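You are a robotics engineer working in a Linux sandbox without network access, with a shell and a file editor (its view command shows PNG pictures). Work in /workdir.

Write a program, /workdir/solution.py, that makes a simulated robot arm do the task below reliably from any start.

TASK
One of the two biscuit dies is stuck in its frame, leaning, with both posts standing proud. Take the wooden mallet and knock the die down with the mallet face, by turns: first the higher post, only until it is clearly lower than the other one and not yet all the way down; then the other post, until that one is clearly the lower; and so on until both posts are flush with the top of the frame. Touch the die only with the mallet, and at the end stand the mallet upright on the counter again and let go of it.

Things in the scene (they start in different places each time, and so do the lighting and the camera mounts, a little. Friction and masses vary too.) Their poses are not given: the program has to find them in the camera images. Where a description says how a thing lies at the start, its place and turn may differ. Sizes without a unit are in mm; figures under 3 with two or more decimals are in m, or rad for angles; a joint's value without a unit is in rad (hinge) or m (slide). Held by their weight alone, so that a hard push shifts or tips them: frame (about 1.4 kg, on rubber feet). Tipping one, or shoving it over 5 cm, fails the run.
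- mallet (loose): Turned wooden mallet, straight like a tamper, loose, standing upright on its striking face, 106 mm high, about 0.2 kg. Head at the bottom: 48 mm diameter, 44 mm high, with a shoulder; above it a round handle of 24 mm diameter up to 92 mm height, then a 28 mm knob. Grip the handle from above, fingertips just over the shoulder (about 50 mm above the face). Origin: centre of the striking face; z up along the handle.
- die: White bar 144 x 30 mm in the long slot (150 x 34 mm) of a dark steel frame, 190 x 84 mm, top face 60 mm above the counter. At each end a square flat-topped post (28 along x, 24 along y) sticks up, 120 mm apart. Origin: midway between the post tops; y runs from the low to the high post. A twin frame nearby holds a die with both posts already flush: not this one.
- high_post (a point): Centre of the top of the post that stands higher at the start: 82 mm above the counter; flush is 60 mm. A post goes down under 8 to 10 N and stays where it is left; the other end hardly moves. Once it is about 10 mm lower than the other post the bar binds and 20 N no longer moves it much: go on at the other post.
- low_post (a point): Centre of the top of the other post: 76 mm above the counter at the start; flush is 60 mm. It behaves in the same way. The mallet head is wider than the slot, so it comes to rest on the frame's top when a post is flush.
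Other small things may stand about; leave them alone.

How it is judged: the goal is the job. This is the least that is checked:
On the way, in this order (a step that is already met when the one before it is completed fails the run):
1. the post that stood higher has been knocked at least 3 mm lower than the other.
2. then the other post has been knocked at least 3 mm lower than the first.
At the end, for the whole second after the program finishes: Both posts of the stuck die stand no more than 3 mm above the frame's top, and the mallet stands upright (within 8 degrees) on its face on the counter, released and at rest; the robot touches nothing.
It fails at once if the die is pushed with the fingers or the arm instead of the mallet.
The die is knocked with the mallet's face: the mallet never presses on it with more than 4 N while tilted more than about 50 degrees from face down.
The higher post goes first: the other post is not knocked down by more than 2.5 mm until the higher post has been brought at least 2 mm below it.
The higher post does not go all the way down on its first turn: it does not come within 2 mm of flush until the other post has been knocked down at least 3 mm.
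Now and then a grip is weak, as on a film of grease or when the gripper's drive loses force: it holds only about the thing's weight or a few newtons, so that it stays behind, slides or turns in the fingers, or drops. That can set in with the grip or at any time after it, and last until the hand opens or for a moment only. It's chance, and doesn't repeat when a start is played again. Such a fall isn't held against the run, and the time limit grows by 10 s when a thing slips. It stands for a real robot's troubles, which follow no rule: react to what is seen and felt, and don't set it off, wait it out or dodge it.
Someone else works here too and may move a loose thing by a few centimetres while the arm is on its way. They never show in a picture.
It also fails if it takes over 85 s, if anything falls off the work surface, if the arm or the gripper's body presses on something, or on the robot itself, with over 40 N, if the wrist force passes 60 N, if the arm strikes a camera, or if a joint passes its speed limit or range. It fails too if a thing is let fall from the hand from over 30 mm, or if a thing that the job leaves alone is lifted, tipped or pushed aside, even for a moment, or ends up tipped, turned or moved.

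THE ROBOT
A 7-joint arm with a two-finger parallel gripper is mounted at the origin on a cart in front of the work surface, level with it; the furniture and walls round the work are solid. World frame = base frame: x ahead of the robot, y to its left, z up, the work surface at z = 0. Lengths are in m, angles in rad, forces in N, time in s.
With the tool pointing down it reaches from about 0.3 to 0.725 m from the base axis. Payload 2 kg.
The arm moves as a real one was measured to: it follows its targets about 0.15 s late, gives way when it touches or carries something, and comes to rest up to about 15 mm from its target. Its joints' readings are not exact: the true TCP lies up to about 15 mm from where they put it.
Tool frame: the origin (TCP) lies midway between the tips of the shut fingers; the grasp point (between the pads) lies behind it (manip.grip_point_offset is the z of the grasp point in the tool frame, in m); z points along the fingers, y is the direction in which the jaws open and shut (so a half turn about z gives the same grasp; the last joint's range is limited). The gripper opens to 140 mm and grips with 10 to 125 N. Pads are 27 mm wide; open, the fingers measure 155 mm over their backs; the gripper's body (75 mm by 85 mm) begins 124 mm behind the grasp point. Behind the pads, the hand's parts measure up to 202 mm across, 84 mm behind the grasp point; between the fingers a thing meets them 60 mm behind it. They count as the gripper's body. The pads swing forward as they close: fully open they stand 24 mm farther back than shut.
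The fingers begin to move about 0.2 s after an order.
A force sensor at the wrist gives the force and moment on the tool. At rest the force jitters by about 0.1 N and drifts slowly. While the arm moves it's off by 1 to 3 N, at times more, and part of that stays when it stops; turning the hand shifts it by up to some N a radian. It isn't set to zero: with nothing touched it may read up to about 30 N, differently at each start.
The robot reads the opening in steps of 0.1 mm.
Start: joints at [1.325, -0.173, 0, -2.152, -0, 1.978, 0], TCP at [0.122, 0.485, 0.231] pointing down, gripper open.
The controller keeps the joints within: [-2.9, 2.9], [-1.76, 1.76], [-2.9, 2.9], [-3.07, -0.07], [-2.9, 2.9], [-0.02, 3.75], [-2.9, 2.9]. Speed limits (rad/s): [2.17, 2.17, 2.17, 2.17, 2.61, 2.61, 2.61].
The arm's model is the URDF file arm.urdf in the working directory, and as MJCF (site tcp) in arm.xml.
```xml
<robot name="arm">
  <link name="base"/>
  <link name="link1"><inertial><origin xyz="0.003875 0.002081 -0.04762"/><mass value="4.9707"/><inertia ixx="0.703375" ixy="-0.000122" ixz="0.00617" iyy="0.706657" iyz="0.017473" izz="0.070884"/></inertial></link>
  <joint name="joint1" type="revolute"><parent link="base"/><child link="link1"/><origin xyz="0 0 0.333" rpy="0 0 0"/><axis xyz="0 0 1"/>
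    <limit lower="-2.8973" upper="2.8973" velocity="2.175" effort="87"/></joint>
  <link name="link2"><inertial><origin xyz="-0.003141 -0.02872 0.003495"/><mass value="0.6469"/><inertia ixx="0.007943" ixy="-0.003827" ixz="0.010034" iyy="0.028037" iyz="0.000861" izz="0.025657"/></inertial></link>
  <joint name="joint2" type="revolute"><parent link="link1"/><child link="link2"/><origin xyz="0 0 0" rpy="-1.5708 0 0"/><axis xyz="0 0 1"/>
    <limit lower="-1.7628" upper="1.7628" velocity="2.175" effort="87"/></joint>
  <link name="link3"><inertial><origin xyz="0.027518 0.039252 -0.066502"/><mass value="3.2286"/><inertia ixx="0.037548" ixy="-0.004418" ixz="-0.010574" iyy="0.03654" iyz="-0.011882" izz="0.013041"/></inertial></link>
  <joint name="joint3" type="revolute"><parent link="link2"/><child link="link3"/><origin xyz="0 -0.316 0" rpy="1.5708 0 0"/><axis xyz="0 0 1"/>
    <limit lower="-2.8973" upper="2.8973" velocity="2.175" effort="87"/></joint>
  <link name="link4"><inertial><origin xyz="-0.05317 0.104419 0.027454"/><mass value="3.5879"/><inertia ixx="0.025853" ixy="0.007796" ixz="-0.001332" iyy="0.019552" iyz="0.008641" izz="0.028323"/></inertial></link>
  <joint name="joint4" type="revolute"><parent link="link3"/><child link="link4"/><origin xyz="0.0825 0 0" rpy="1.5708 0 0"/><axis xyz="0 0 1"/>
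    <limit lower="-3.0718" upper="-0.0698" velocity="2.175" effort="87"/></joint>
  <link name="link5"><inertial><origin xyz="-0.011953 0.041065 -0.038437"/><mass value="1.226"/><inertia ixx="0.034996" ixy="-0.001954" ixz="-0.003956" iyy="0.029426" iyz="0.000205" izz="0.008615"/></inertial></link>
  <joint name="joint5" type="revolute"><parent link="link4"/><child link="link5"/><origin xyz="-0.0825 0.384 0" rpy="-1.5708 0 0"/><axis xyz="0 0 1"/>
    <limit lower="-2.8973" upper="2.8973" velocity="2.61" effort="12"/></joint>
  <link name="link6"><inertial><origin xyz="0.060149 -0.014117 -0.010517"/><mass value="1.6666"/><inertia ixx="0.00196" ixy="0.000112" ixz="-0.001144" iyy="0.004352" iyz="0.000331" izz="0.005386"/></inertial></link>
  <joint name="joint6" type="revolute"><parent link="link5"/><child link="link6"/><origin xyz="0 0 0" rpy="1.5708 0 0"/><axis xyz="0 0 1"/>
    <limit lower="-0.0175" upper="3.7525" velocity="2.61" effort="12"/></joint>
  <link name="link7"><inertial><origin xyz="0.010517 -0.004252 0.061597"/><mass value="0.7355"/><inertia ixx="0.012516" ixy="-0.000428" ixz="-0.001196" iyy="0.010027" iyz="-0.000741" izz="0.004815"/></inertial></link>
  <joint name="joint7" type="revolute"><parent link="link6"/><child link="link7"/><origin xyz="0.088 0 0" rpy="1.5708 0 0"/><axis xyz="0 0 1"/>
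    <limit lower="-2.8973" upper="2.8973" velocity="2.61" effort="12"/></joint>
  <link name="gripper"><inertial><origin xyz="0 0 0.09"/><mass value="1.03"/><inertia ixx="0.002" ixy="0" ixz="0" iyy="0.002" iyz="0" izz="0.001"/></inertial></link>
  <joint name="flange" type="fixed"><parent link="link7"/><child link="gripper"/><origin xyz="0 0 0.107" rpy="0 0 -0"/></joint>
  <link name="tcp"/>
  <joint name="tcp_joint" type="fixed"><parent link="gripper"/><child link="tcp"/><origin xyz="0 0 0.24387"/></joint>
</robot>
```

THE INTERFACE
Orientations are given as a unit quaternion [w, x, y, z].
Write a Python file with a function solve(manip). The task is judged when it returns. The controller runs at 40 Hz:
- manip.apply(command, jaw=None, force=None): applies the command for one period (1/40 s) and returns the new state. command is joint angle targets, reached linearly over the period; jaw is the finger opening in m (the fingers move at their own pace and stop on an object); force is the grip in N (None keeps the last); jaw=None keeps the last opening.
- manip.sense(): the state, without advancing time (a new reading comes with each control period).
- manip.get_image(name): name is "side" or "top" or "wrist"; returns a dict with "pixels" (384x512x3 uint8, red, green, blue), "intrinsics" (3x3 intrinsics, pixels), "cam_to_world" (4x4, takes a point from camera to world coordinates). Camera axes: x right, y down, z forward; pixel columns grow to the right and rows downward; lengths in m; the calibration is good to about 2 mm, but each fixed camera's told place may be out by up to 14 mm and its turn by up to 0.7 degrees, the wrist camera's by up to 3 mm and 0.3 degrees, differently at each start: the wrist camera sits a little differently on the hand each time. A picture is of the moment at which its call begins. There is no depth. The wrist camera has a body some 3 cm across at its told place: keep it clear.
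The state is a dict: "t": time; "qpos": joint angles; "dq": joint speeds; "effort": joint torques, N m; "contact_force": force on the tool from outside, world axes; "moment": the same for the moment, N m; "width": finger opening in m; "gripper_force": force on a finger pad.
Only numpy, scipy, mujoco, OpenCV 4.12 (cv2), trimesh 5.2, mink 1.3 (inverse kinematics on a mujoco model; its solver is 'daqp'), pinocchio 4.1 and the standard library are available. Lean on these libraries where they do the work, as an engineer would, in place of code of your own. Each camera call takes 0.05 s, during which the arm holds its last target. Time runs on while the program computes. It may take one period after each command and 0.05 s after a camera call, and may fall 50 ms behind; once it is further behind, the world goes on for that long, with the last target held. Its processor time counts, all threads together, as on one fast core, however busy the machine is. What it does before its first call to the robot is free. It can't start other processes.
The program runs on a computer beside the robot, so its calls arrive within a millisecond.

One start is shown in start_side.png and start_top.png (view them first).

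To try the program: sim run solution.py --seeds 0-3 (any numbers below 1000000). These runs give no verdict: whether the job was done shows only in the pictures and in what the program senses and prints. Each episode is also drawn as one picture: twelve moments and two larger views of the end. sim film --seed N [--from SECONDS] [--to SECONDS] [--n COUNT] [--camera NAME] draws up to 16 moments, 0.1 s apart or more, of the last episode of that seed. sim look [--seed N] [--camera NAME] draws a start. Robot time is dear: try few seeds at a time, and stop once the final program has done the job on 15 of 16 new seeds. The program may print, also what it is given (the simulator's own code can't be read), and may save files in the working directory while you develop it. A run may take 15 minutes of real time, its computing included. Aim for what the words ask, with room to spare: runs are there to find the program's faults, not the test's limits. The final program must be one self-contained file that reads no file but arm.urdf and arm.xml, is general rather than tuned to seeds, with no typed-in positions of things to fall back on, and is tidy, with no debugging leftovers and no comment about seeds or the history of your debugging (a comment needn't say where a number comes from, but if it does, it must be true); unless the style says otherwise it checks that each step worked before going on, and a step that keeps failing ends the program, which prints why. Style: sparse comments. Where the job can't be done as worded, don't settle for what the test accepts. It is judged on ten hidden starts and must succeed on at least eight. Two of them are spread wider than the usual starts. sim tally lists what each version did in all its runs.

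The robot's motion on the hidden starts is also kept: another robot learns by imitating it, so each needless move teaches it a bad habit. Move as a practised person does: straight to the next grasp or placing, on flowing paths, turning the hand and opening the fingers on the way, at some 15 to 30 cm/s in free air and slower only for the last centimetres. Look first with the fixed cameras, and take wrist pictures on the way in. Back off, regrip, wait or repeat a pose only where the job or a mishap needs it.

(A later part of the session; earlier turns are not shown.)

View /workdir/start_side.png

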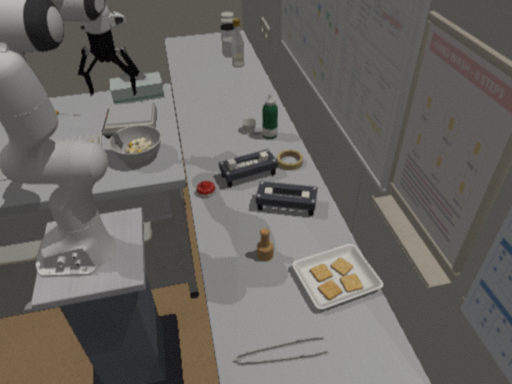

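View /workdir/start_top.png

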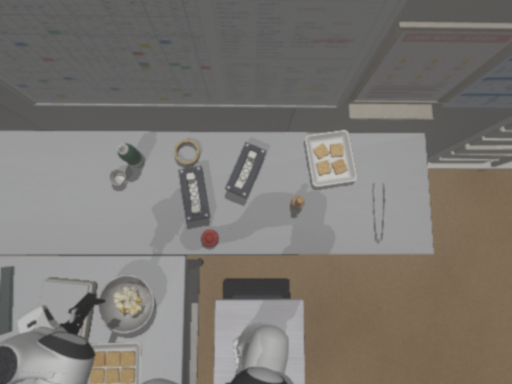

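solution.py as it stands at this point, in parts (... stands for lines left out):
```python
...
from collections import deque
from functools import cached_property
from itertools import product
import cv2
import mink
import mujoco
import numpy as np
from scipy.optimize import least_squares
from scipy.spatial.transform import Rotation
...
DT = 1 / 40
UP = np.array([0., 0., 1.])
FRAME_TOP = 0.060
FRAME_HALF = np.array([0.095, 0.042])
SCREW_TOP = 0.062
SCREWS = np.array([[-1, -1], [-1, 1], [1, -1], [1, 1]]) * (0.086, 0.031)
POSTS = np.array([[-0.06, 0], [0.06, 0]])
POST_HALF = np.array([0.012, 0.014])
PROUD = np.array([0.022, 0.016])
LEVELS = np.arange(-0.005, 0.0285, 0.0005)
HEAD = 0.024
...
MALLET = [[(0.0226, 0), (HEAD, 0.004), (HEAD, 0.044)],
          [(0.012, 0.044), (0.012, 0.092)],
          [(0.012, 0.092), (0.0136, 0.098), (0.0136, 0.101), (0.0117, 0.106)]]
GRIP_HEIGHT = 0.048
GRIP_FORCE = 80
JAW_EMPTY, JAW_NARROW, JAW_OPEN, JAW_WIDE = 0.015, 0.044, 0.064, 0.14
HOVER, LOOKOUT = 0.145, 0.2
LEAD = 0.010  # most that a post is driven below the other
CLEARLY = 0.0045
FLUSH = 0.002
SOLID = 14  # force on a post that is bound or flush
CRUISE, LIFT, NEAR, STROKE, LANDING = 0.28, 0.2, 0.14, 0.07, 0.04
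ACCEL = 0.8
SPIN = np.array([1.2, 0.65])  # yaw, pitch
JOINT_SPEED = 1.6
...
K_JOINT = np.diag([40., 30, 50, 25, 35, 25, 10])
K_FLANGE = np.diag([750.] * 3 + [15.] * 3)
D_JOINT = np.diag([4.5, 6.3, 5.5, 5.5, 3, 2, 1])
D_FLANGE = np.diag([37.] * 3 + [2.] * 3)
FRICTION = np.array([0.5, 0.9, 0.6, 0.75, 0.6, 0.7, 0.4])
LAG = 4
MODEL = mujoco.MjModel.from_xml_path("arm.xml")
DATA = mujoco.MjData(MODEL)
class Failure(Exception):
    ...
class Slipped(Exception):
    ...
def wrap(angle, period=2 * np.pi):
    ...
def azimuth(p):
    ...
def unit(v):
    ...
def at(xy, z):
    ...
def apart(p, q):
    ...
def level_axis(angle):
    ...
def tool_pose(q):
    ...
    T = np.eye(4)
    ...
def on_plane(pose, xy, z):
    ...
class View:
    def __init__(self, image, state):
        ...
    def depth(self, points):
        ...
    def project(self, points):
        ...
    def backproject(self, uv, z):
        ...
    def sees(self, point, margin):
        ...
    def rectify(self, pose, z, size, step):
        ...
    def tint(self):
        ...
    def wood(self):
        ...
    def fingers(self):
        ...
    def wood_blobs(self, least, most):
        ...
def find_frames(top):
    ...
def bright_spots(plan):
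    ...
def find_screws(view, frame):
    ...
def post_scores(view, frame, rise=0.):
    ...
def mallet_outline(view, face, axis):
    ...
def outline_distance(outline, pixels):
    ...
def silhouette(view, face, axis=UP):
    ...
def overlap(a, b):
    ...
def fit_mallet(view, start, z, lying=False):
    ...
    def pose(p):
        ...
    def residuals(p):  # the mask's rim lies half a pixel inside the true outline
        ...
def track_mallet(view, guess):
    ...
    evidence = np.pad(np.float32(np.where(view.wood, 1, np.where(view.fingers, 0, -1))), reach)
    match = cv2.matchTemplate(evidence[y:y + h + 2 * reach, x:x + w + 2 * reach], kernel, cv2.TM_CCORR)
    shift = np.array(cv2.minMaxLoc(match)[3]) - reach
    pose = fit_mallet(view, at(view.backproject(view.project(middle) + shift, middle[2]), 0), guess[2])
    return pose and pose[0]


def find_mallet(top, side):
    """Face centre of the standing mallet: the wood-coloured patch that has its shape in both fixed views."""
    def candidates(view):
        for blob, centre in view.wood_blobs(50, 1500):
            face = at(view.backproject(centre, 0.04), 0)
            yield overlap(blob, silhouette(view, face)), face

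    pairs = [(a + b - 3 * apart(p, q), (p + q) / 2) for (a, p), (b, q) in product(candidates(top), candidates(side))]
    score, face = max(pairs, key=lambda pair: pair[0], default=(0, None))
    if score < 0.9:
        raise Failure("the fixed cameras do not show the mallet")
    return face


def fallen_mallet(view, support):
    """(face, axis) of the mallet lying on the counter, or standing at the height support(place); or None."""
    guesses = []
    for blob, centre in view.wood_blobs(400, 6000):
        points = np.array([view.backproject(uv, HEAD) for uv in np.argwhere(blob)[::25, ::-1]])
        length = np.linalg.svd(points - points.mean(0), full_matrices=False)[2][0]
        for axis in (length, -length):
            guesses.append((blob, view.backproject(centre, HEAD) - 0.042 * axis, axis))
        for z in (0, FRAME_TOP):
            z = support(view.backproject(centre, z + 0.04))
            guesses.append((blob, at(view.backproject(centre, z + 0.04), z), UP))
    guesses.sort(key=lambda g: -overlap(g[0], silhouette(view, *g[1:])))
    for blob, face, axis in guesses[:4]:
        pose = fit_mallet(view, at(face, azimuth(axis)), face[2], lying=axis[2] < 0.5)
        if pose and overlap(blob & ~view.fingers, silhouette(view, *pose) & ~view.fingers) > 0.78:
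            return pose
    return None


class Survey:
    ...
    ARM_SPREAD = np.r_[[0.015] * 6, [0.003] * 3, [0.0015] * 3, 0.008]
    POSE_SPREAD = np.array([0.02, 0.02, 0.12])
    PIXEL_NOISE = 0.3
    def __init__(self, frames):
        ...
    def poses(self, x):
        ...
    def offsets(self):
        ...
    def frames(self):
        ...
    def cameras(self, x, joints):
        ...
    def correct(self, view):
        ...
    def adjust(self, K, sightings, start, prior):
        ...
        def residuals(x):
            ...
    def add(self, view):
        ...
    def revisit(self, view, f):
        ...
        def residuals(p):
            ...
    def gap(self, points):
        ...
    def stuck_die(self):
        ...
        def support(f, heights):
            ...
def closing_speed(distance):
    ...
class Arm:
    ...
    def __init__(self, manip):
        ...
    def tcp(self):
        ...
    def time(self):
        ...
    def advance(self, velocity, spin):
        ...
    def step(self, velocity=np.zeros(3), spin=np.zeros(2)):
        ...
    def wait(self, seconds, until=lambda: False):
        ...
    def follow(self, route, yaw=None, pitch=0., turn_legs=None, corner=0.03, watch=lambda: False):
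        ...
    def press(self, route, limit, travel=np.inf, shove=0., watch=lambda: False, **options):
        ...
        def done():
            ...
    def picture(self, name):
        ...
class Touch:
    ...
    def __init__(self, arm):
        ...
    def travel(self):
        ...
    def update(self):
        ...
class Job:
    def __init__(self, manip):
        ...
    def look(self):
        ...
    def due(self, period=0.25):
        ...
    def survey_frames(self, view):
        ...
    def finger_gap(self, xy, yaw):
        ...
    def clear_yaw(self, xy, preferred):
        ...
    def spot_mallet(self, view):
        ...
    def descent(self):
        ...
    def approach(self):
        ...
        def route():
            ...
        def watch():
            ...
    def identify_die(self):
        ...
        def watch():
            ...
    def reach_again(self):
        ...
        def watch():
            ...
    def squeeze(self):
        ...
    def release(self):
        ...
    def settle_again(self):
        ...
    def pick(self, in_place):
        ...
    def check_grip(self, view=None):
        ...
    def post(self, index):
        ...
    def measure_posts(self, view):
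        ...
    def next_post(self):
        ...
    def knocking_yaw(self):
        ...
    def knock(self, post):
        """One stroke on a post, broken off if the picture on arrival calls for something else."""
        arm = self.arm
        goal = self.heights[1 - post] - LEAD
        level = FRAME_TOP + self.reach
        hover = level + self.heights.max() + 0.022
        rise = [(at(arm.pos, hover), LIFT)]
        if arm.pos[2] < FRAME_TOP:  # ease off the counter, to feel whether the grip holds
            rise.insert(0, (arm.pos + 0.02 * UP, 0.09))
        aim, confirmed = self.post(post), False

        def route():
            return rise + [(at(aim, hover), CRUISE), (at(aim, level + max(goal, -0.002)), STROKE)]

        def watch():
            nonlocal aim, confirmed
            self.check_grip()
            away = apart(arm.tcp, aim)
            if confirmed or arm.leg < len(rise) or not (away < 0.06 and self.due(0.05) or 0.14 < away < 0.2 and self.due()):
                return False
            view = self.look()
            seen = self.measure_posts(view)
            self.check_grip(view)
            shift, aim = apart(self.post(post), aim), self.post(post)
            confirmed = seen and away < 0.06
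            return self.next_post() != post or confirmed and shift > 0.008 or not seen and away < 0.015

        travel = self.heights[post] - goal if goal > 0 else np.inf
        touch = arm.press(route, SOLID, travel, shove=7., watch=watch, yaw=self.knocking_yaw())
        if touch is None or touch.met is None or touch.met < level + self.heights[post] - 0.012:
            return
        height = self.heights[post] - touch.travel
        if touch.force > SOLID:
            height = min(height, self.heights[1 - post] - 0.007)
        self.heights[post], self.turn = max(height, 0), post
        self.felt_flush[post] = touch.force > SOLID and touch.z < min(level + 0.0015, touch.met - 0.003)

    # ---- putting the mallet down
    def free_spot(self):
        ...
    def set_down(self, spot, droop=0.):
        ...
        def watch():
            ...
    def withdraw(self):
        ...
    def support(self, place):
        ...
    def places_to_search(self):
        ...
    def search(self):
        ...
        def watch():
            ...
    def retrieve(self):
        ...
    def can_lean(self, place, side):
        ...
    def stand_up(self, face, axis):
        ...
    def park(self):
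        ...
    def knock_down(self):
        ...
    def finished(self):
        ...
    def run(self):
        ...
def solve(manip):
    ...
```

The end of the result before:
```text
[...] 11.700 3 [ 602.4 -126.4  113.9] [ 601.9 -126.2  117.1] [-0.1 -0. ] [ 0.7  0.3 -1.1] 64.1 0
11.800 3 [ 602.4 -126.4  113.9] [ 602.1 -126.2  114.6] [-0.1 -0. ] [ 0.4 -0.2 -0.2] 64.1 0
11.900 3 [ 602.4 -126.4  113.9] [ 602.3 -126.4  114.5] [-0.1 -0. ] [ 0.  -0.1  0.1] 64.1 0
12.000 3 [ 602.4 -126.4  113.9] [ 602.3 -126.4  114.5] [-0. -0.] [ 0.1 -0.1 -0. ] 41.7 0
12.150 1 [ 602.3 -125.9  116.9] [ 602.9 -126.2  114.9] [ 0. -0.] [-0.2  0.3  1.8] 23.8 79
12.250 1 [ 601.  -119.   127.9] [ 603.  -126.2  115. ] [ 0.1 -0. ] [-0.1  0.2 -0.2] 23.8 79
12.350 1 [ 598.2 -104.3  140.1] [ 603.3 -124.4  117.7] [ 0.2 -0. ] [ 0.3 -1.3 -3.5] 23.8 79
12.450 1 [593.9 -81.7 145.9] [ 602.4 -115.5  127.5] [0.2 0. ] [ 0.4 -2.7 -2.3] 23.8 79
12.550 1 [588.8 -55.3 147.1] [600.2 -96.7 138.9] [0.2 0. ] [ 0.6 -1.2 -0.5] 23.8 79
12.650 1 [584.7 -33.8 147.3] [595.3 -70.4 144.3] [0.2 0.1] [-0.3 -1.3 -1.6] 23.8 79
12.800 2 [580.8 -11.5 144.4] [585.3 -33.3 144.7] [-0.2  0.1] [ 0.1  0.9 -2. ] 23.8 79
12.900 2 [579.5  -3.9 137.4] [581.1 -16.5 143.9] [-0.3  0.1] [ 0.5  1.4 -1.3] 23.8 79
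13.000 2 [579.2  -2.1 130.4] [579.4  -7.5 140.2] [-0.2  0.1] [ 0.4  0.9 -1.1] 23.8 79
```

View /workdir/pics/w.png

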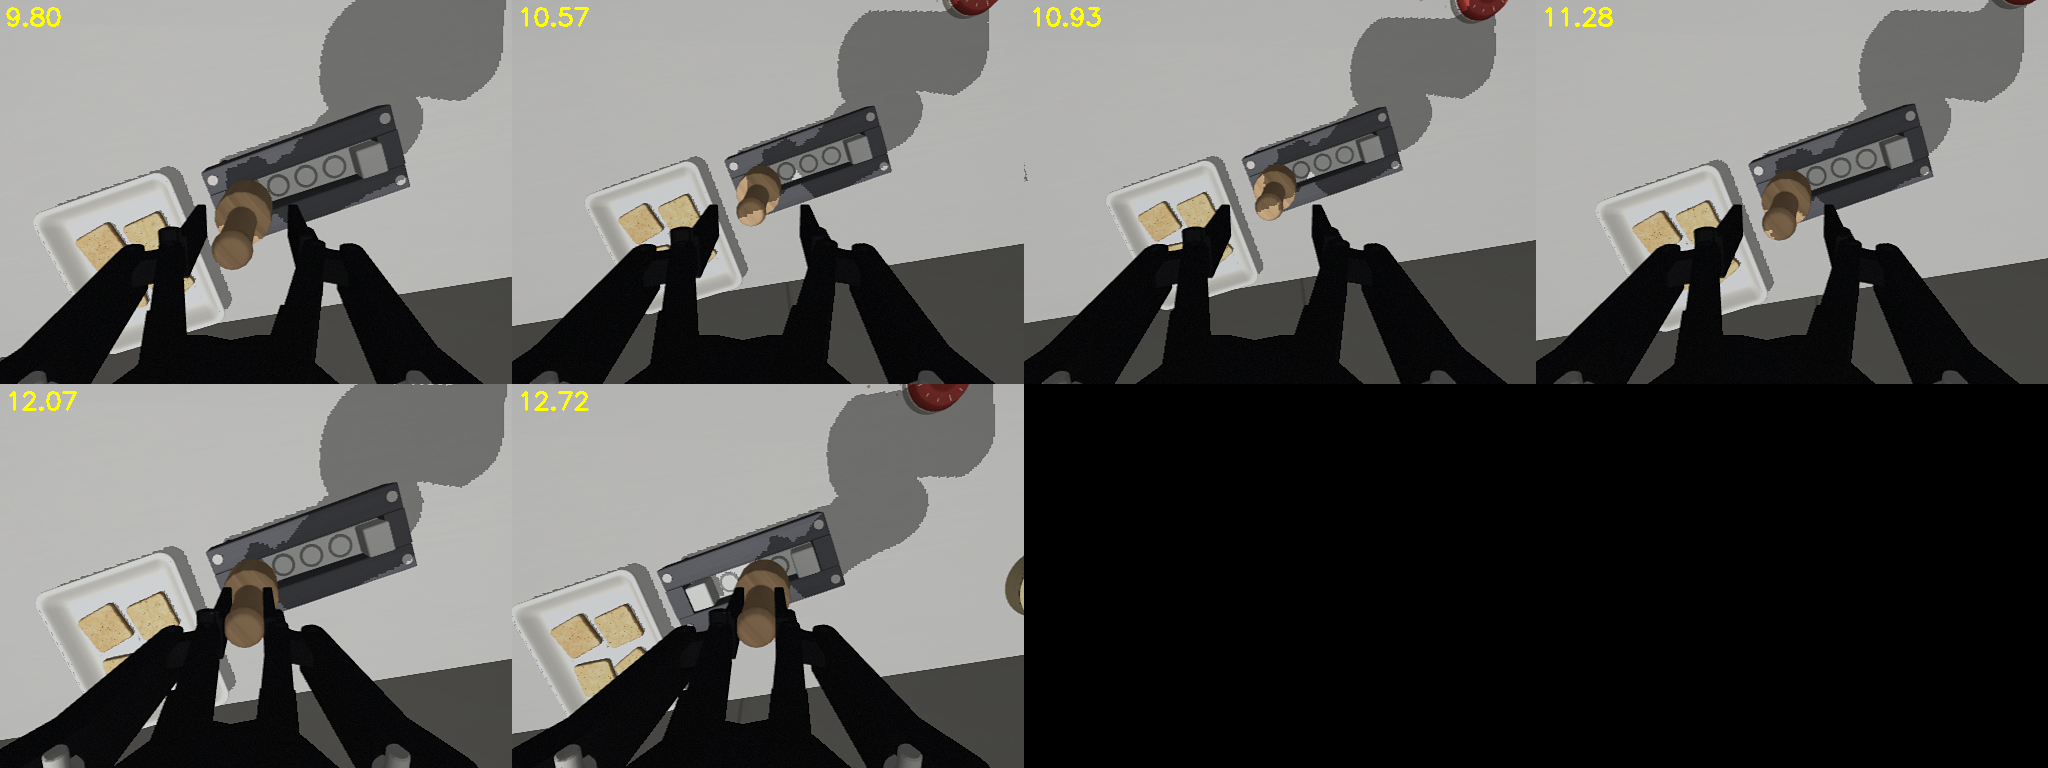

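```bash
cd /workdir && cat > t17.py <<'E'
import pickle,sys,cv2,numpy as np
from solution import *
np.set_printoptions(precision=2,suppress=True,linewidth=200)
for s in range(int(sys.argv[1]),int(sys.argv[2])+1):
    d=pickle.load(open(f'data/r{s}.pkl','rb'));V={p['name']:View(p,p['state']) for p in d['pics'][:2]}
    def cand(view):
        for blob, centre in view.wood_blobs(50, 1500):
            face = at(view.backproject(centre, 0.04), 0)
            yield overlap(blob, silhouette(view, face)), face
    P=sorted([(a+b-3*apart(p,q),a,b,apart(p,q),*((p+q)/2)[:2]) for (a,p),(b,q) in product(cand(V['top']),cand(V['side']))],reverse=True)
    far=[p for p in P if apart(p[4:],P[0][4:])>.06]
    print(s,np.array(P[0]),np.array(far[0]) if far else '',find_frames(V['top'])[:,:2].ravel())
E
OMP_NUM_THREADS=1 python t17.py 0 21; cat replay.py
```

```text
0 [ 1.71  0.87  0.87  0.01  0.5  -0.26] [ 0.86  0.41  0.87  0.14  0.57 -0.26] [0.65 0.08 0.5  0.34]
1 [ 1.66  0.89  0.88  0.03  0.54 -0.09] [ 0.79  0.39  0.88  0.16  0.58 -0.18] [0.41 0.27 0.54 0.1 ]
2 [ 1.76  0.9   0.89  0.01  0.43 -0.2 ] [ 0.85  0.4   0.5   0.02  0.64 -0.28] [ 0.5  -0.04  0.52  0.37]
3 [ 1.63  0.81  0.85  0.01  0.49 -0.25] [ 0.84  0.81  0.48  0.15  0.56 -0.28] [0.61 0.03 0.57 0.28]
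4 [ 1.62  0.84  0.81  0.01  0.4  -0.1 ] [ 0.77  0.43  0.46  0.04  0.62 -0.31] [0.48 0.31 0.59 0.06]
5 [ 1.6   0.8   0.82  0.    0.42 -0.14] [ 0.42  0.8   0.43  0.27  0.52 -0.23] [0.55 0.23 0.59 0.05]
6 [ 1.62  0.79  0.89  0.02  0.43 -0.2 ] [ 0.99  0.57  0.47  0.02  0.64 -0.3 ] [0.46 0.33 0.52 0.05]
7 [ 1.6   0.8   0.85  0.01  0.41 -0.28] [ 0.98  0.61  0.43  0.02  0.69 -0.29] [0.6  0.08 0.46 0.45]
8 [ 1.58  0.79  0.83  0.01  0.51 -0.12] [ 0.58  0.27  0.44  0.04  0.63 -0.32] [0.56 0.02 0.46 0.32]
9 [ 1.54  0.82  0.8   0.02  0.59 -0.06] [ 1.09  0.67  0.51  0.03  0.63 -0.29] [0.56 0.04 0.6  0.26]
10 [ 1.59  0.83  0.82  0.02  0.44 -0.03] [ 0.84  0.39  0.5   0.02  0.63 -0.27] [0.49 0.35 0.61 0.01]
11 [ 1.76  0.89  0.95  0.03  0.5  -0.07] [ 0.39  0.16  0.95  0.24  0.58 -0.17] [0.58 0.05 0.44 0.32]
12 [ 1.62  0.82  0.84  0.01  0.43 -0.19] [ 0.77  0.37  0.5   0.03  0.62 -0.27] [0.45 0.27 0.58 0.09]
13 [ 1.69  0.84  0.9   0.02  0.6  -0.08] [ 0.78  0.38  0.53  0.04  0.63 -0.28] [0.61 0.07 0.5  0.48]
14 [ 1.61  0.81  0.87  0.02  0.44 -0.16] [ 0.74  0.39  0.5   0.05  0.63 -0.28] [0.49 0.34 0.57 0.04]
15 [ 1.54  0.74  0.81  0.01  0.53 -0.04] [ 0.38  0.74  0.48  0.28  0.58 -0.17] [0.45 0.34 0.66 0.15]
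16 [ 1.69  0.87  0.87  0.01  0.46 -0.12] [ 1.11  0.65  0.5   0.01  0.63 -0.31] [0.48 0.29 0.6  0.08]
17 [ 1.68  0.8   0.93  0.02  0.34 -0.29] [ 1.11  0.66  0.51  0.02  0.62 -0.3 ] [0.48 0.33 0.6  0.04]
18 [ 1.64  0.79  0.86  0.01  0.48 -0.28] [ 0.86  0.79  0.5   0.15  0.55 -0.28] [0.45 0.13 0.56 0.23]
19 [ 1.66  0.86  0.85  0.01  0.59 -0.13] [ 0.83  0.36  0.85  0.13  0.62 -0.19] [0.57 0.06 0.48 0.35]
20 [ 1.59  0.71  0.91  0.01  0.49 -0.26] [ 0.88  0.4   0.91  0.14  0.56 -0.27] [0.55 0.01 0.49 0.3 ]
21 [ 1.58  0.84  0.84  0.03  0.46 -0.23] [ 0.83  0.84  0.49  0.17  0.54 -0.26] [ 0.46  0.39  0.6  -0.04]
from solution import *
import pickle,sys,time
np.set_printoptions(precision=4,suppress=True,linewidth=200)
for s in sys.argv[1:]:
    d=pickle.load(open(f'data/r{s}.pkl','rb'));P=d['pics'];V=[View(p,p['state']) for p in P]
    S=Survey(find_frames(V[0]));m=find_mallet(V[0],V[1]);n=0;T=0;ms=[];po=[];first=None;dec=None
    for p,v in zip(P[2:],V[2:]):
        if p['name']!='wrist' or p['state']['t']>14: continue
        t=time.process_time();S.correct(v)
        if p['state']['width']>.03:
            if n: continue
            if tool_pose(v.joints[0])[2,3]>.13: S.add(v)
            if dec is None and S.stuck_die(): dec=p['state']['t']
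            r=track_mallet(v,m)
            if r is not None: m=r;ms.append(r[:2])
            elif ms: ms.append(ms[-1]*np.nan)
        else:
            n+=1
            if n==1: pr=1
            if n==1: print(s,len(S.sightings),S.current,'%.1f'%S.cost,S.x[:6],S.x[9:13],S.stuck_die(),dec,S.scores.max(-1).ravel().round());continue
            r=S.revisit(v,S.stuck_die()[0]);po.append(None if r is None else (r*1000).round(1).tolist())
        T=max(T,time.process_time()-t)
    if n==0: print(s,len(S.sightings),S.cost,S.x[:6],S.stuck_die(),dec,S.scores.max(-1).ravel().round())
    print('    ',((np.array(ms)-m[:2])*1000).round(1).tolist(),'%.3f'%T);print('    ',po)
```

```bash
cd /workdir && python - <<'E'
import pickle,numpy as np,cv2
from solution import *
out=[]
for s in (0,15,18,13,7,21):
    d=pickle.load(open(f'data/r{s}.pkl','rb'));p=d['pics'][0];v=View(p,p['state']);im=p['pixels'].copy()
    for x in (.3,.7,.75,.8):
        a,b=v.project(np.array([[x,-.7,0],[x,.7,0]])).astype(int);cv2.line(im,tuple(a),tuple(b),(255,0,0),1)
    out.append(im)
cv2.imwrite('pics/w.png',np.vstack([np.hstack(out[:3]),np.hstack(out[3:])])[...,::-1])
for s in range(22):
    L=pickle.load(open(f'data/r{s}.pkl','rb'))['log'];X=np.array([tool_pose(l['qpos'])[:3,3] for l in L[::4]]);print(s,X[:,0].max().round(3),np.hypot(*X[:,:2].T).max().round(3),end=' | ')
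E
```

View /workdir/pics/w.png

```text
0 0.665 0.665 | 1 0.551 0.561 | 2 0.526 0.539 | 3 0.583 0.666 | 4 0.639 0.639 | 5 0.619 0.66 | 6 0.559 0.566 | 7 0.53 0.696 | 8 0.629 0.629 | 9 0.631 0.67 | 10 0.656 0.658 | 11 0.608 0.612 | 12 0.513 0.565 | 13 0.604 0.686 | 14 0.543 0.65 | 15 0.684 0.688 | 16 0.58 0.653 | 17 0.655 0.659 | 18 0.535 0.589 | 19 0.6 0.619 | 20 0.497 0.625 | 21 0.605 0.619 |
```

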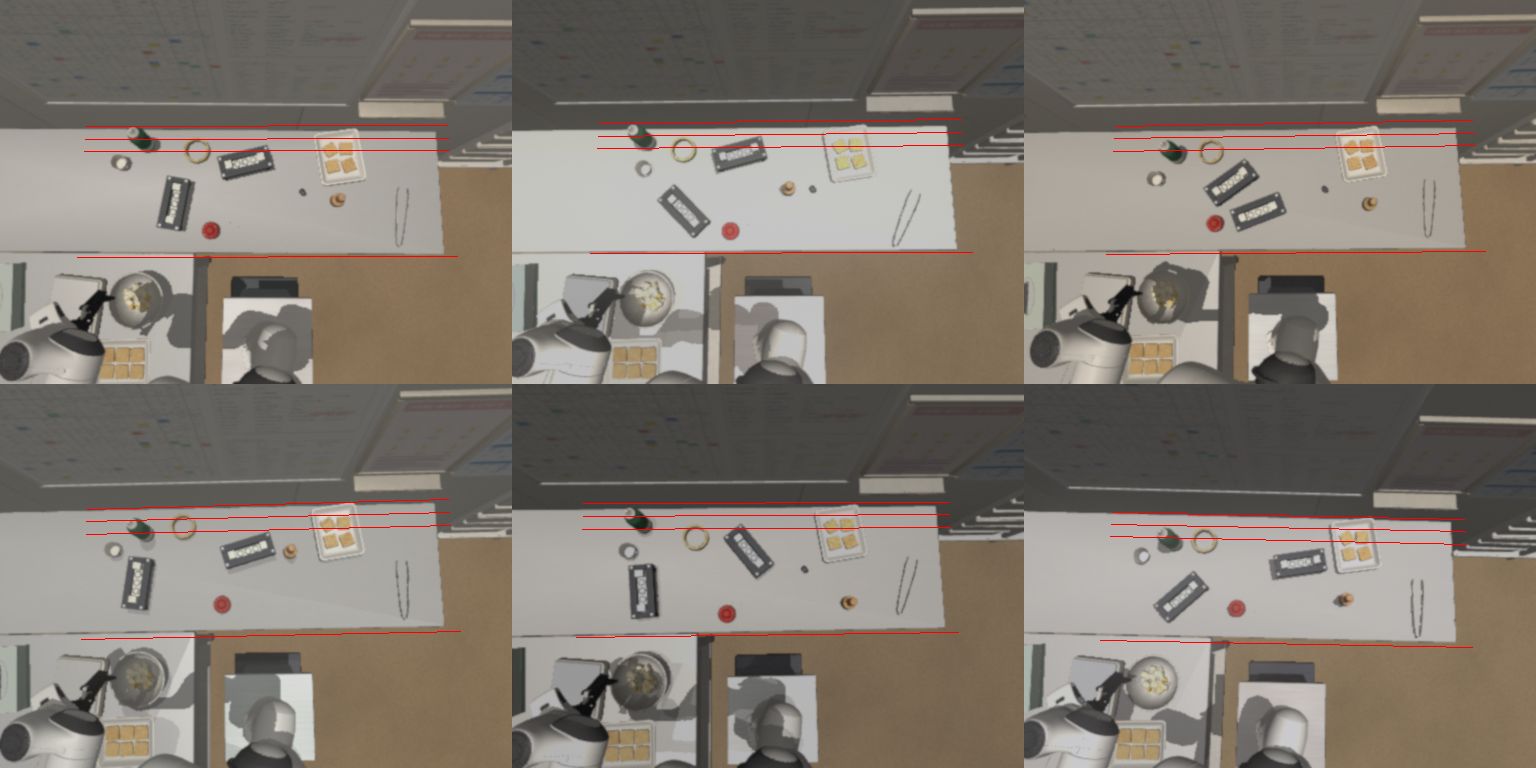

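```bash
cd /workdir && python - <<'E'
exec(open('ed.py').read())
between("def find_mallet(top, side):","def fallen_mallet",'''def find_mallet(top, side):
    """Face centre of the standing mallet: the wood-coloured patch most like it, if possible in both fixed views."""
    def candidates(view):
        for blob, centre in view.wood_blobs(50, 1500):
            face = at(view.backproject(centre, 0.04), 0)
            yield overlap(blob, silhouette(view, face)) ** 3, face

    tops, sides = list(candidates(top)), list(candidates(side))
    pairs = [(a + b - 3 * apart(p, q), (p + q) / 2) for (a, p), (b, q) in product(tops, sides)]
    score, face = max(pairs + tops + sides, key=lambda option: option[0], default=(0, None))
    if score < 0.4:
        raise Failure("the fixed cameras do not show the mallet")
    return face


''')
save()
E
cat > t18.py <<'E'
from solution import *
import pickle,sys
np.set_printoptions(precision=3,suppress=True,linewidth=200)
for s in range(int(sys.argv[1]),int(sys.argv[2])+1):
    d=pickle.load(open(f'data/r{s}.pkl','rb'));P=d['pics'];V=[View(p,p['state']) for p in P]
    S=Survey(find_frames(V[0]));m=find_mallet(V[0],V[1]);M=[]
    for p,v in zip(P[2:],V[2:]):
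        if p['name']!='wrist' or p['state']['width']<.03: break
        S.correct(v)
        if tool_pose(v.joints[0])[2,3]>.13: S.add(v)
        sup=lambda f,H: sum(r[abs(LEVELS-h)<.0012].max() for r,h in zip(S.scores[f],H))
        e=np.sort([sup(f,h)+sup(1-f,(0,0)) for f,h in product(range(2),(PROUD,PROUD[::-1]))]);M.append(round(e[-1]-e[-2]))
    print(s,m[:2],M,S.stuck_die())
E
OMP_NUM_THREADS=1 python t18.py 0 21
```

```text
0 [ 0.502 -0.255] [0, 0, 0, 0, 0, 0, 0, 14, 45, 73, 104, 104, 129, 129, 129, 129] (0, array([0.022, 0.016]))
1 [ 0.538 -0.092] [0, 0, 0, 30, 56, 62, 76, 81, 81, 81] (0, array([0.022, 0.016]))
2 [ 0.431 -0.202] [0, 0, 0, 0, 0, 0, 28, 53, 85, 106, 106, 106] (0, array([0.022, 0.016]))
3 [ 0.492 -0.252] [0, 0, 0, 0, 0, 34, 68, 83, 83, 83, 83, 83] (1, array([0.016, 0.022]))
4 [ 0.397 -0.104] [0, 0, 0, 0, 0, 0, 41, 41, 66, 66] (1, array([0.022, 0.016]))
5 [ 0.42  -0.144] [0, 0, 0, 0, 21, 38, 59, 77, 89, 89, 89] (0, array([0.016, 0.022]))
6 [ 0.431 -0.199] [0, 0, 0, 0, 0, 33, 67, 78, 107, 107] (1, array([0.016, 0.022]))
7 [ 0.408 -0.281] [0, 0, 0, 31, 31, 46, 46, 46, 46, 46, 46, 46] (1, array([0.016, 0.022]))
8 [ 0.513 -0.124] [0, 0, 0, 0, 0, 0, 16, 35, 47, 47] (0, array([0.016, 0.022]))
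9 [ 0.591 -0.058] [0, 0, 20, 47, 72, 107, 107, 107] (1, array([0.016, 0.022]))
10 [ 0.436 -0.027] [0, 0, 0, 0, 0, 0, 15, 15, 15] (1, array([0.022, 0.016]))
11 [ 0.498 -0.075] [0, 0, 0, 0, 0, 0, 22, 36, 36] (0, array([0.022, 0.016]))
12 [ 0.435 -0.189] [0, 0, 0, 12, 29, 52, 79, 102, 102, 102] (0, array([0.022, 0.016]))
13 [ 0.599 -0.083] [0, 0, 0, 28, 58, 93, 93, 93, 93, 93] (1, array([0.022, 0.016]))
14 [ 0.436 -0.157] [0, 0, 27, 44, 48, 78, 88, 88, 88, 88] (0, array([0.022, 0.016]))
15 [ 0.533 -0.036] [0, 0, 0, 0, 0, 23, 33, 56, 56] (1, array([0.022, 0.016]))
16 [ 0.455 -0.118] [0, 0, 28, 45, 73, 103, 114, 114, 114] (0, array([0.016, 0.022]))
17 [ 0.342 -0.289] [0, 0, 0, 0, 17, 17, 47, 64, 64, 64, 64] (1, array([0.016, 0.022]))
18 [ 0.475 -0.277] [0, 0, 0, 24, 49, 49, 49, 49, 49, 49] (1, array([0.022, 0.016]))
19 [ 0.592 -0.128] [0, 0, 0, 23, 34, 57, 69, 69, 69, 69] (1, array([0.022, 0.016]))
20 [ 0.487 -0.264] [0, 0, 27, 41, 54, 74, 74, 74, 74, 74] (1, array([0.016, 0.022]))
21 [ 0.459 -0.23 ] [0, 0, 0, 0, 0, 13, 50, 84, 121, 121, 121] (1, array([0.022, 0.016]))
```

```bash
cd /workdir && python - <<'E'
exec(open('ed.py').read())
rep("""touch.met - 0.003)
""","""touch.met - 0.003)
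        print("Knocked; the posts stand {:.0f} and {:.0f} mm proud.".format(*1000 * self.heights))
""")
save()
E
sed -n '/^class Job/,$p' solution.py; python -m pyflakes solution.py 2>/dev/null; awk 'length>120' solution.py
```

```text
class Job:
    def __init__(self, manip):
        self.arm = Arm(manip)
        self.first_views = {name: self.arm.picture(name) for name in ("top", "side")}
        self.survey = Survey(find_frames(self.first_views["top"]))
        self.mallet = find_mallet(**self.first_views)
        self.mallet_seen, self.looked = False, -np.inf
        self.home = self.home_gap = None
        self.die = self.heights = self.turn = None
        self.felt_flush = np.zeros(2, bool)
        self.grip = self.held_pixels = None
        self.reach = GRIP_HEIGHT  # from the TCP down to the mallet's face

    def look(self):
        view = self.survey.correct(self.arm.picture("wrist"))
        self.looked = self.arm.time
        return view

    def due(self, period=0.25):
        return self.arm.time - self.looked > period

    def survey_frames(self, view):
        self.survey.add(view)
        self.arm.true_offsets = self.survey.offsets

    def finger_gap(self, xy, yaw):
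        pads = np.array(list(product((-0.014, 0, 0.014), (-1, 1)))) * (1, JAW_OPEN / 2 + 0.01)
        return self.survey.gap(on_plane(at(xy, yaw), pads, 0)).min()

    def clear_yaw(self, xy, preferred):
        """The yaw nearest to preferred at which the open fingers keep clear of both frames."""
        preferred = azimuth(xy) + np.clip(preferred - azimuth(xy), -1.2, 1.2)
        return preferred + max(np.radians(np.arange(-80, 81, 10)),
                               key=lambda turn: min(self.finger_gap(xy, preferred + turn), 0.02) - 0.003 * abs(turn))

    # ---- fetching the mallet

    def spot_mallet(self, view):
        """True if the mallet stands where it was thought to."""
        face = track_mallet(view, self.mallet)
        self.mallet_seen = face is not None
        if face is None:
            return False
        shift, self.mallet = apart(face, self.mallet), face
        return shift < 0.008

    def descent(self):
        return [(self.mallet + z * UP, speed) for z, speed in ((HOVER, CRUISE), (0.075, NEAR), (GRIP_HEIGHT, 0.09))]

    def approach(self):
        """Swing over both frames and down around the mallet's handle; False if that was broken off."""
        arm, start = self.arm, self.arm.pos
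        middle = self.survey.frames[:, :2].mean(0)
        via, end = at(middle - 0.08 * unit(middle), LOOKOUT), at(self.mallet, HOVER + 0.01)
        u = apart(via, start) / (apart(via, start) + apart(end, via))
        control = (via - (1 - u) ** 2 * start - u ** 2 * end) / (2 * u * (1 - u))
        curve = [((1 - s) ** 2 * start + 2 * s * (1 - s) * control + s ** 2 * end, s) for s in np.arange(1, 13) / 14]

        def route():
            return [(p + s ** 4 * at(self.mallet - end, 0), CRUISE) for p, s in curve] + self.descent()

        def watch():
            away, sinking = apart(arm.pos, self.mallet), arm.leg > len(curve)
            if away < 0.07:
                arm.jaw = JAW_OPEN
            if arm.pos[2] < 0.065 or not self.due() or away > 0.25 and self.survey.gap(arm.pos) > 0.2:
                return False
            view = self.look()
            if arm.pos[2] > 0.115:
                self.survey_frames(view)
            as_thought = away < 0.25 and self.spot_mallet(view)
            if sinking and arm.pos[2] < 0.125:
                return not as_thought or self.survey.stuck_die() is None
            return sinking and self.mallet_seen and not as_thought

        yaw = self.clear_yaw(self.mallet, azimuth(self.mallet))
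        return not arm.follow(route, yaw, turn_legs=len(curve) + 1, corner=0.04, watch=watch)

    def identify_die(self):
        """Pick out the stuck die, passing over the frames again if the way in did not show it."""
        arm = self.arm

        def watch():
            if self.due():
                self.survey_frames(self.look())
            if arm.tcp[2] > 0.12:
                arm.jaw = JAW_WIDE
            return self.survey.stuck_die() is not None

        for frame in sorted(self.survey.frames, key=lambda f: apart(f, arm.pos)):
            if self.survey.stuck_die() is None:
                legs = [(at(arm.pos, LOOKOUT), NEAR), (at(frame, LOOKOUT), NEAR)]
                arm.follow(lambda: legs, azimuth(frame), turn_legs=2, watch=watch)
        if self.survey.stuck_die() is None:
            raise Failure("could not tell which die is stuck")
        self.die, heights = self.survey.stuck_die()
        self.heights, self.turn = heights.copy(), heights.argmax()

    def reach_again(self):
        """Rise, and come down around the handle afresh; False if that was broken off."""
        arm = self.arm
        arm.jaw = JAW_OPEN
        above = at(arm.pos, max(arm.pos[2], self.mallet[2] + HOVER))

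        def watch():
            if arm.leg < 2 or arm.pos[2] - self.mallet[2] < 0.065 or not self.due():
                return False
            return not self.spot_mallet(self.look())

        yaw = self.clear_yaw(self.mallet, arm.angles[0])
        return not arm.follow(lambda: [(above, NEAR)] + self.descent(), yaw, turn_legs=2, corner=0.015, watch=watch)

    def squeeze(self):
        arm = self.arm
        arm.wait(0.075)
        arm.jaw = 0.
        arm.wait(0.8, until=lambda: arm.state["gripper_force"] > 0.4 * GRIP_FORCE)
        view = self.look()
        self.grip = arm.state["width"], arm.state["gripper_force"]
        return view if JAW_EMPTY < self.grip[0] < 0.03 and self.grip[1] > 0.4 * GRIP_FORCE else None

    def release(self):
        self.arm.jaw = JAW_OPEN
        self.arm.wait(1., until=lambda: self.arm.state["width"] > 0.032)

    def settle_again(self):
        """With the fingers open around the handle, line up for a fresh grip; False if it isn't there."""
        self.arm.wait(0.15)
        if not self.spot_mallet(self.look()) or apart(self.mallet, self.arm.tcp) > 0.012:
            return False
        return not self.arm.follow(lambda: [(self.mallet + GRIP_HEIGHT * UP, STROKE)])

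    def pick(self, in_place):
        for _ in range(5):
            if not in_place:
                if not self.mallet_seen:
                    self.retrieve()
                in_place = self.reach_again()
            elif view := self.squeeze():
                held = view.wood & silhouette(view, at(self.arm.tcp, self.mallet[2]))
                self.held_pixels = cv2.erode(np.uint8(held), np.ones((5, 5), np.uint8)) > 0
                self.reach = self.arm.tcp[2] - self.mallet[2]
                if self.home is None:
                    self.home, self.home_gap = self.mallet, self.survey.gap(self.mallet)
                return
            else:
                self.release()
                in_place = self.settle_again()
        raise Failure("could not grip the mallet")

    def check_grip(self, view=None):
        width, force = self.arm.state["width"], self.arm.state["gripper_force"]
        moved = view is not None and (self.held_pixels & (sum(view.tint) < 0.1)).sum() > 30
        if moved or abs(width - self.grip[0]) > 0.0007 or force < 0.7 * self.grip[1]:
            raise Slipped

    # ---- knocking

    def post(self, index):
        return on_plane(self.survey.frames[self.die], POSTS[index], FRAME_TOP + self.heights[index])

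    def measure_posts(self, view):
        """True if the frame was made out. Touch is the finer gauge, so only a clear difference counts."""
        seen = self.survey.revisit(view, self.die)
        if seen is not None:
            differs = abs(seen - self.heights) > np.where(self.felt_flush, 0.008, 0.003)
            self.heights = np.where(differs, np.maximum(seen, 0), self.heights)
        return seen is not None

    def next_post(self):
        """The post whose turn it is; None when both are flush."""
        if self.heights.max() < FLUSH:
            return None
        mine, other = self.heights[self.turn], self.heights[1 - self.turn]
        return 1 - self.turn if mine < FLUSH or mine < other - CLEARLY else self.turn

    def knocking_yaw(self):
        """A yaw with the jaws roughly along the die, so that the wrist camera sees both posts."""
        frame, yaw = self.survey.frames[self.die], self.arm.angles[0]
        near = azimuth(frame) + np.clip(yaw - azimuth(frame), -0.6, 0.6)
        square = near + wrap(frame[2] + np.pi / 2 - near, np.pi)
        return np.clip(yaw, square - 0.35, square + 0.35)

    def knock(self, post):
        """One stroke on a post, broken off if the picture on arrival calls for something else."""
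        arm = self.arm
        goal = self.heights[1 - post] - LEAD
        level = FRAME_TOP + self.reach
        hover = level + self.heights.max() + 0.022
        rise = [(at(arm.pos, hover), LIFT)]
        if arm.pos[2] < FRAME_TOP:  # ease off the counter, to feel whether the grip holds
            rise.insert(0, (arm.pos + 0.02 * UP, 0.09))
        aim, confirmed = self.post(post), False

        def route():
            return rise + [(at(aim, hover), CRUISE), (at(aim, level + max(goal, -0.002)), STROKE)]

        def watch():
            nonlocal aim, confirmed
            self.check_grip()
            away = apart(arm.tcp, aim)
            if confirmed or arm.leg < len(rise) or not (away < 0.06 and self.due(0.05) or 0.14 < away < 0.2 and self.due()):
                return False
            view = self.look()
            seen = self.measure_posts(view)
            self.check_grip(view)
            shift, aim = apart(self.post(post), aim), self.post(post)
            confirmed = seen and away < 0.06
            return self.next_post() != post or confirmed and shift > 0.008 or not seen and away < 0.015

        travel = self.heights[post] - goal if goal > 0 else np.inf
        touch = arm.press(route, SOLID, travel, shove=7., watch=watch, yaw=self.knocking_yaw())
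        if touch is None or touch.met is None or touch.met < level + self.heights[post] - 0.012:
            return
        height = self.heights[post] - touch.travel
        if touch.force > SOLID:
            height = min(height, self.heights[1 - post] - 0.007)
        self.heights[post], self.turn = max(height, 0), post
        self.felt_flush[post] = touch.force > SOLID and touch.z < min(level + 0.0015, touch.met - 0.003)
        print("Knocked; the posts stand {:.0f} and {:.0f} mm proud.".format(*1000 * self.heights))

    # ---- putting the mallet down

    def free_spot(self):
        """Where the mallet came from, or the nearest place to it that a moved frame leaves free."""
        spots = [self.home + r * level_axis(a) for r in np.arange(0, 0.07, 0.01) for a in np.arange(0, 6.2, 0.4)]
        return next((p for p in spots if self.survey.gap(p) > min(self.home_gap - 0.004, 0.04)), self.home)

    def set_down(self, spot, droop=0.):
        """Stand the mallet, which may hang lower by droop, on spot and let go.

        False if that was broken off because a post is still proud."""
        arm, grip = self.arm, spot + self.reach * UP
        hover = FRAME_TOP + self.heights.max() + self.reach + droop + 0.024
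        legs = [(at(arm.pos, hover), LIFT), (at(spot, hover), CRUISE),
                (grip + (droop + 0.012) * UP, NEAR), (grip - 0.001 * UP, LANDING)]
        if apart(arm.pos, spot) < 0.015:
            legs = legs[2:] if arm.pos[2] > legs[2][0][2] else legs[3:]
        verify = self.next_post() is None and not droop

        def watch():
            nonlocal verify
            if arm.state["width"] < JAW_EMPTY:
                raise Slipped
            if not droop and arm.leg < 2:
                self.check_grip()
            if verify and apart(arm.tcp, self.post(self.turn)) > 0.06:
                verify = False
                self.measure_posts(self.look())
                return self.next_post() is not None
            return False

        yaw = self.clear_yaw(spot, arm.angles[0]) if len(legs) == 4 and spot[2] == 0 else None
        touch = arm.press(lambda: legs, 4, watch=watch, yaw=yaw, turn_legs=2)
        if touch is None:
            return False
        self.mallet = spot
        self.release()
        return True

    def withdraw(self):
        """Lift the open hand away; True if the mallet is seen to stand."""
        self.arm.follow(lambda: [(at(self.mallet, HOVER - 0.01), LIFT)])
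        self.arm.wait(0.15)
        self.spot_mallet(self.look())
        return self.mallet_seen

    # ---- a dropped mallet

    def support(self, place):
        if self.survey.gap(place) > 0:
            return 0.
        return FRAME_TOP + max(self.heights[i] * (apart(place, self.post(i)) < 0.03) for i in range(2))

    def places_to_search(self):
        """Under the hand first, then wherever the fixed cameras show wood that wasn't there at first."""
        yield self.arm.pos
        for name, first in self.first_views.items():
            view = self.arm.picture(name)
            for blob, centre in view.wood_blobs(40, 1500):
                if first.wood[blob].mean() < 0.6:
                    yield view.backproject(centre, HEAD)

    def search(self):
        arm = self.arm
        arm.jaw = JAW_OPEN

        def watch():
            if arm.tcp[2] > 0.12:
                arm.jaw = JAW_WIDE

        for place in self.places_to_search():
            legs = [(at(arm.pos, LOOKOUT), LIFT), (at(place, LOOKOUT), CRUISE)]
            arm.follow(lambda: legs, azimuth(place), turn_legs=2, watch=watch)
            last = None
            for _ in range(6):
                arm.wait(0.25)
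                pose = fallen_mallet(self.look(), self.support)
                if not pose and not last:
                    break
                if pose and last and apart(pose[0], last[0]) < 0.003:
                    return pose
                last = pose
        raise Failure("the mallet is nowhere to be seen standing or lying on the counter")

    def retrieve(self):
        """Find the mallet, and stand it up if it lies."""
        for _ in range(4):
            face, axis = self.search()
            if axis[2] > 0.5:
                self.mallet, self.mallet_seen = face, True
                return
            self.stand_up(face, axis)
        raise Failure("could not stand the mallet up again")

    def can_lean(self, place, side):
        """The hand leans only sideways, and with the wrist no nearer to the back wall than the work is."""
        wrist = place + 0.27 * level_axis(side)
        return (-0.62 < np.cos(side - azimuth(place)) < 0.3 and np.hypot(*wrist[:2]) < 0.7
                and wrist[0] < max(place[0], *self.survey.frames[:, 0]))

    def stand_up(self, face, axis):
        """Take the lying mallet with the hand leaning to the knob, and tip it upright at its old place.

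        Without room to lean, it is laid down there instead, turned so that there is."""
        arm, handle, heading = self.arm, face + 0.072 * axis + 0.004 * UP, azimuth(axis)
        spot = self.mallet if self.home is None else self.free_spot()
        over_frames = azimuth(self.survey.frames.mean(0) - spot)
        sides = [a for a in over_frames + np.arange(-1.5, 1.5, 0.05) if self.can_lean(spot, a)]
        if not sides or self.finger_gap(handle, heading) < 0.003:
            raise Failure("there is no room to pick up the lying mallet")
        side = sides[len(sides) // 2]
        roomy = any(self.can_lean(face, heading + turn) for turn in (-0.2, -0.1, 0, 0.1, 0.2))
        lean = 0.7 * (roomy and self.finger_gap(handle + 0.04 * axis, heading) > 0.01)
        yaw = azimuth(handle) + wrap(heading - azimuth(handle), np.pi)
        sense = np.sign(level_axis(yaw) @ axis)
        back = np.cos(lean) * UP + np.sin(lean) * axis
        tips = handle + arm.manip.grip_point_offset * back

        arm.jaw = JAW_NARROW
        arm.follow(lambda: [(tips + 0.16 * back, LIFT)], yaw)
        arm.follow(lambda: [(tips + 0.07 * back, NEAR), (tips + 0.02 * back, NEAR), (tips, STROKE)],
                   pitch=sense * lean, turn_legs=1)
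        arm.wait(0.2)
        if self.squeeze():
            along, above = (arm.tcp - face) @ axis, (arm.tcp - face)[2]
            if lean:
                yaw, pitch = side + np.pi * (sense > 0), sense * (lean - np.pi / 2)
                end = spot + along * UP + above * level_axis(side)
            else:
                yaw, pitch = side + np.pi * (sense < 0), 0.
                end = at(spot + 0.03 * level_axis(side), arm.tcp[2])
            legs = [(at(tips, LOOKOUT), LIFT), (at(end, LOOKOUT), LIFT)]
            arm.follow(lambda: legs[:1])
            arm.follow(lambda: legs[1:], azimuth(spot) + wrap(yaw - azimuth(spot)))
            legs = [(end + 0.05 * UP, NEAR), (end + 0.012 * UP, STROKE), (end, LANDING)]
            arm.press(lambda: legs, 4, pitch=pitch, turn_legs=1)
        self.release()
        away = arm.pos - 0.09 * tool_pose(arm.plan[-1])[:3, 2]
        arm.follow(lambda: [(away, NEAR)], pitch=arm.angles[1])

    # ---- the whole job

    def park(self):
        """After a slip, stand the mallet on the nearest safe place; False if it has left the hand."""
        spots = [self.free_spot()] + [self.post(i) for i in (self.turn, self.next_post()) if i is not None]
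        try:
            return self.set_down(min(spots, key=lambda spot: apart(spot, self.arm.pos)), droop=0.03)
        except Slipped:
            return False

    def knock_down(self):
        """Knock by turns and stand the mallet back; False if it was lost on the way."""
        try:
            for _ in range(10):
                if (post := self.next_post()) is not None:
                    self.knock(post)
                elif self.set_down(self.free_spot()):
                    return True
        except Slipped:
            return self.park()
        raise Failure("the die does not go down")

    def finished(self):
        return self.next_post() is None and self.mallet[2] == 0

    def run(self):
        in_place = self.approach()
        self.identify_die()
        for _ in range(4):
            self.pick(in_place)
            placed = self.knock_down()
            if placed and not self.finished():
                in_place = self.settle_again()
                continue
            if not (placed and self.withdraw()):
                self.retrieve()
            if self.finished():
                print("The die is flush and the mallet stands on the counter.")
                return
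            in_place = False
        raise Failure("the mallet keeps slipping")


def solve(manip):
    try:
        Job(manip).run()
    except Failure as reason:
        print("Stopped:", reason)
    for k in np.flatnonzero((lights > 1.35 * darks + 5) & (edges < 0.45 * darks + 0.55 * lights) & (shades > 0.72 * darks)):
            if confirmed or arm.leg < len(rise) or not (away < 0.06 and self.due(0.05) or 0.14 < away < 0.2 and self.due()):
```

```bash
cd /workdir && python - <<'E'
import pickle,numpy as np
for s in range(22):
    L=pickle.load(open(f'data/r{s}.pkl','rb'))['log']
    f=np.array([l['gripper_force'] for l in L]);w=np.array([l['width'] for l in L])*1000;j=np.array([l['jaw']==0. for l in L]);t=np.array([l['t'] for l in L])
    i=np.flatnonzero((f>60)&j)[2];k=i+np.argmin(j[i:])
    print(s,'%.1f-%.1f'%(t[i],t[k]),f[i].round(1),f[i:k].min().round(1),f[i:k].max().round(1),(w[i:k].min()-w[i]).round(2),(w[i:k].max()-w[i]).round(2))
E
```

```text
0 5.3-13.8 77.5 77.5 81.6 0.0 0.0
1 4.4-4.7 77.9 33.0 77.9 0.0 1.18
2 5.1-5.3 77.7 77.7 77.9 0.0 0.0
3 5.1-5.4 77.8 77.7 77.8 0.0 0.0
4 4.5-4.8 77.6 77.6 77.8 0.0 0.0
5 4.7-5.0 77.4 77.4 77.5 0.0 0.0
6 4.7-5.0 77.4 77.4 77.6 0.0 0.0
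7 5.2-5.5 77.8 77.7 77.8 0.0 0.0
8 4.5-4.8 77.8 77.8 77.9 0.0 0.0
9 4.7-6.0 77.7 77.7 78.0 0.0 0.0
10 4.5-6.0 77.6 32.5 77.8 0.0 1.05
11 4.4-5.4 77.7 77.7 77.9 0.0 0.0
12 4.8-5.1 77.7 77.7 77.8 0.0 0.0
13 4.8-5.4 77.8 2.9 77.9 -4.19 2.1
14 4.8-6.5 77.7 77.7 77.9 0.0 0.0
15 4.4-4.9 77.7 77.7 77.8 0.0 0.0
16 4.5-6.2 77.6 77.5 77.7 0.0 0.0
17 5.2-7.1 77.9 77.8 77.9 0.0 0.0
18 5.0-5.5 78.1 78.1 78.3 0.0 0.0
19 4.7-5.3 77.7 77.7 77.9 0.0 0.0
20 4.9-7.3 77.7 77.7 78.0 0.0 0.0
21 4.9-5.4 77.8 77.8 78.0 0.0 0.0
```

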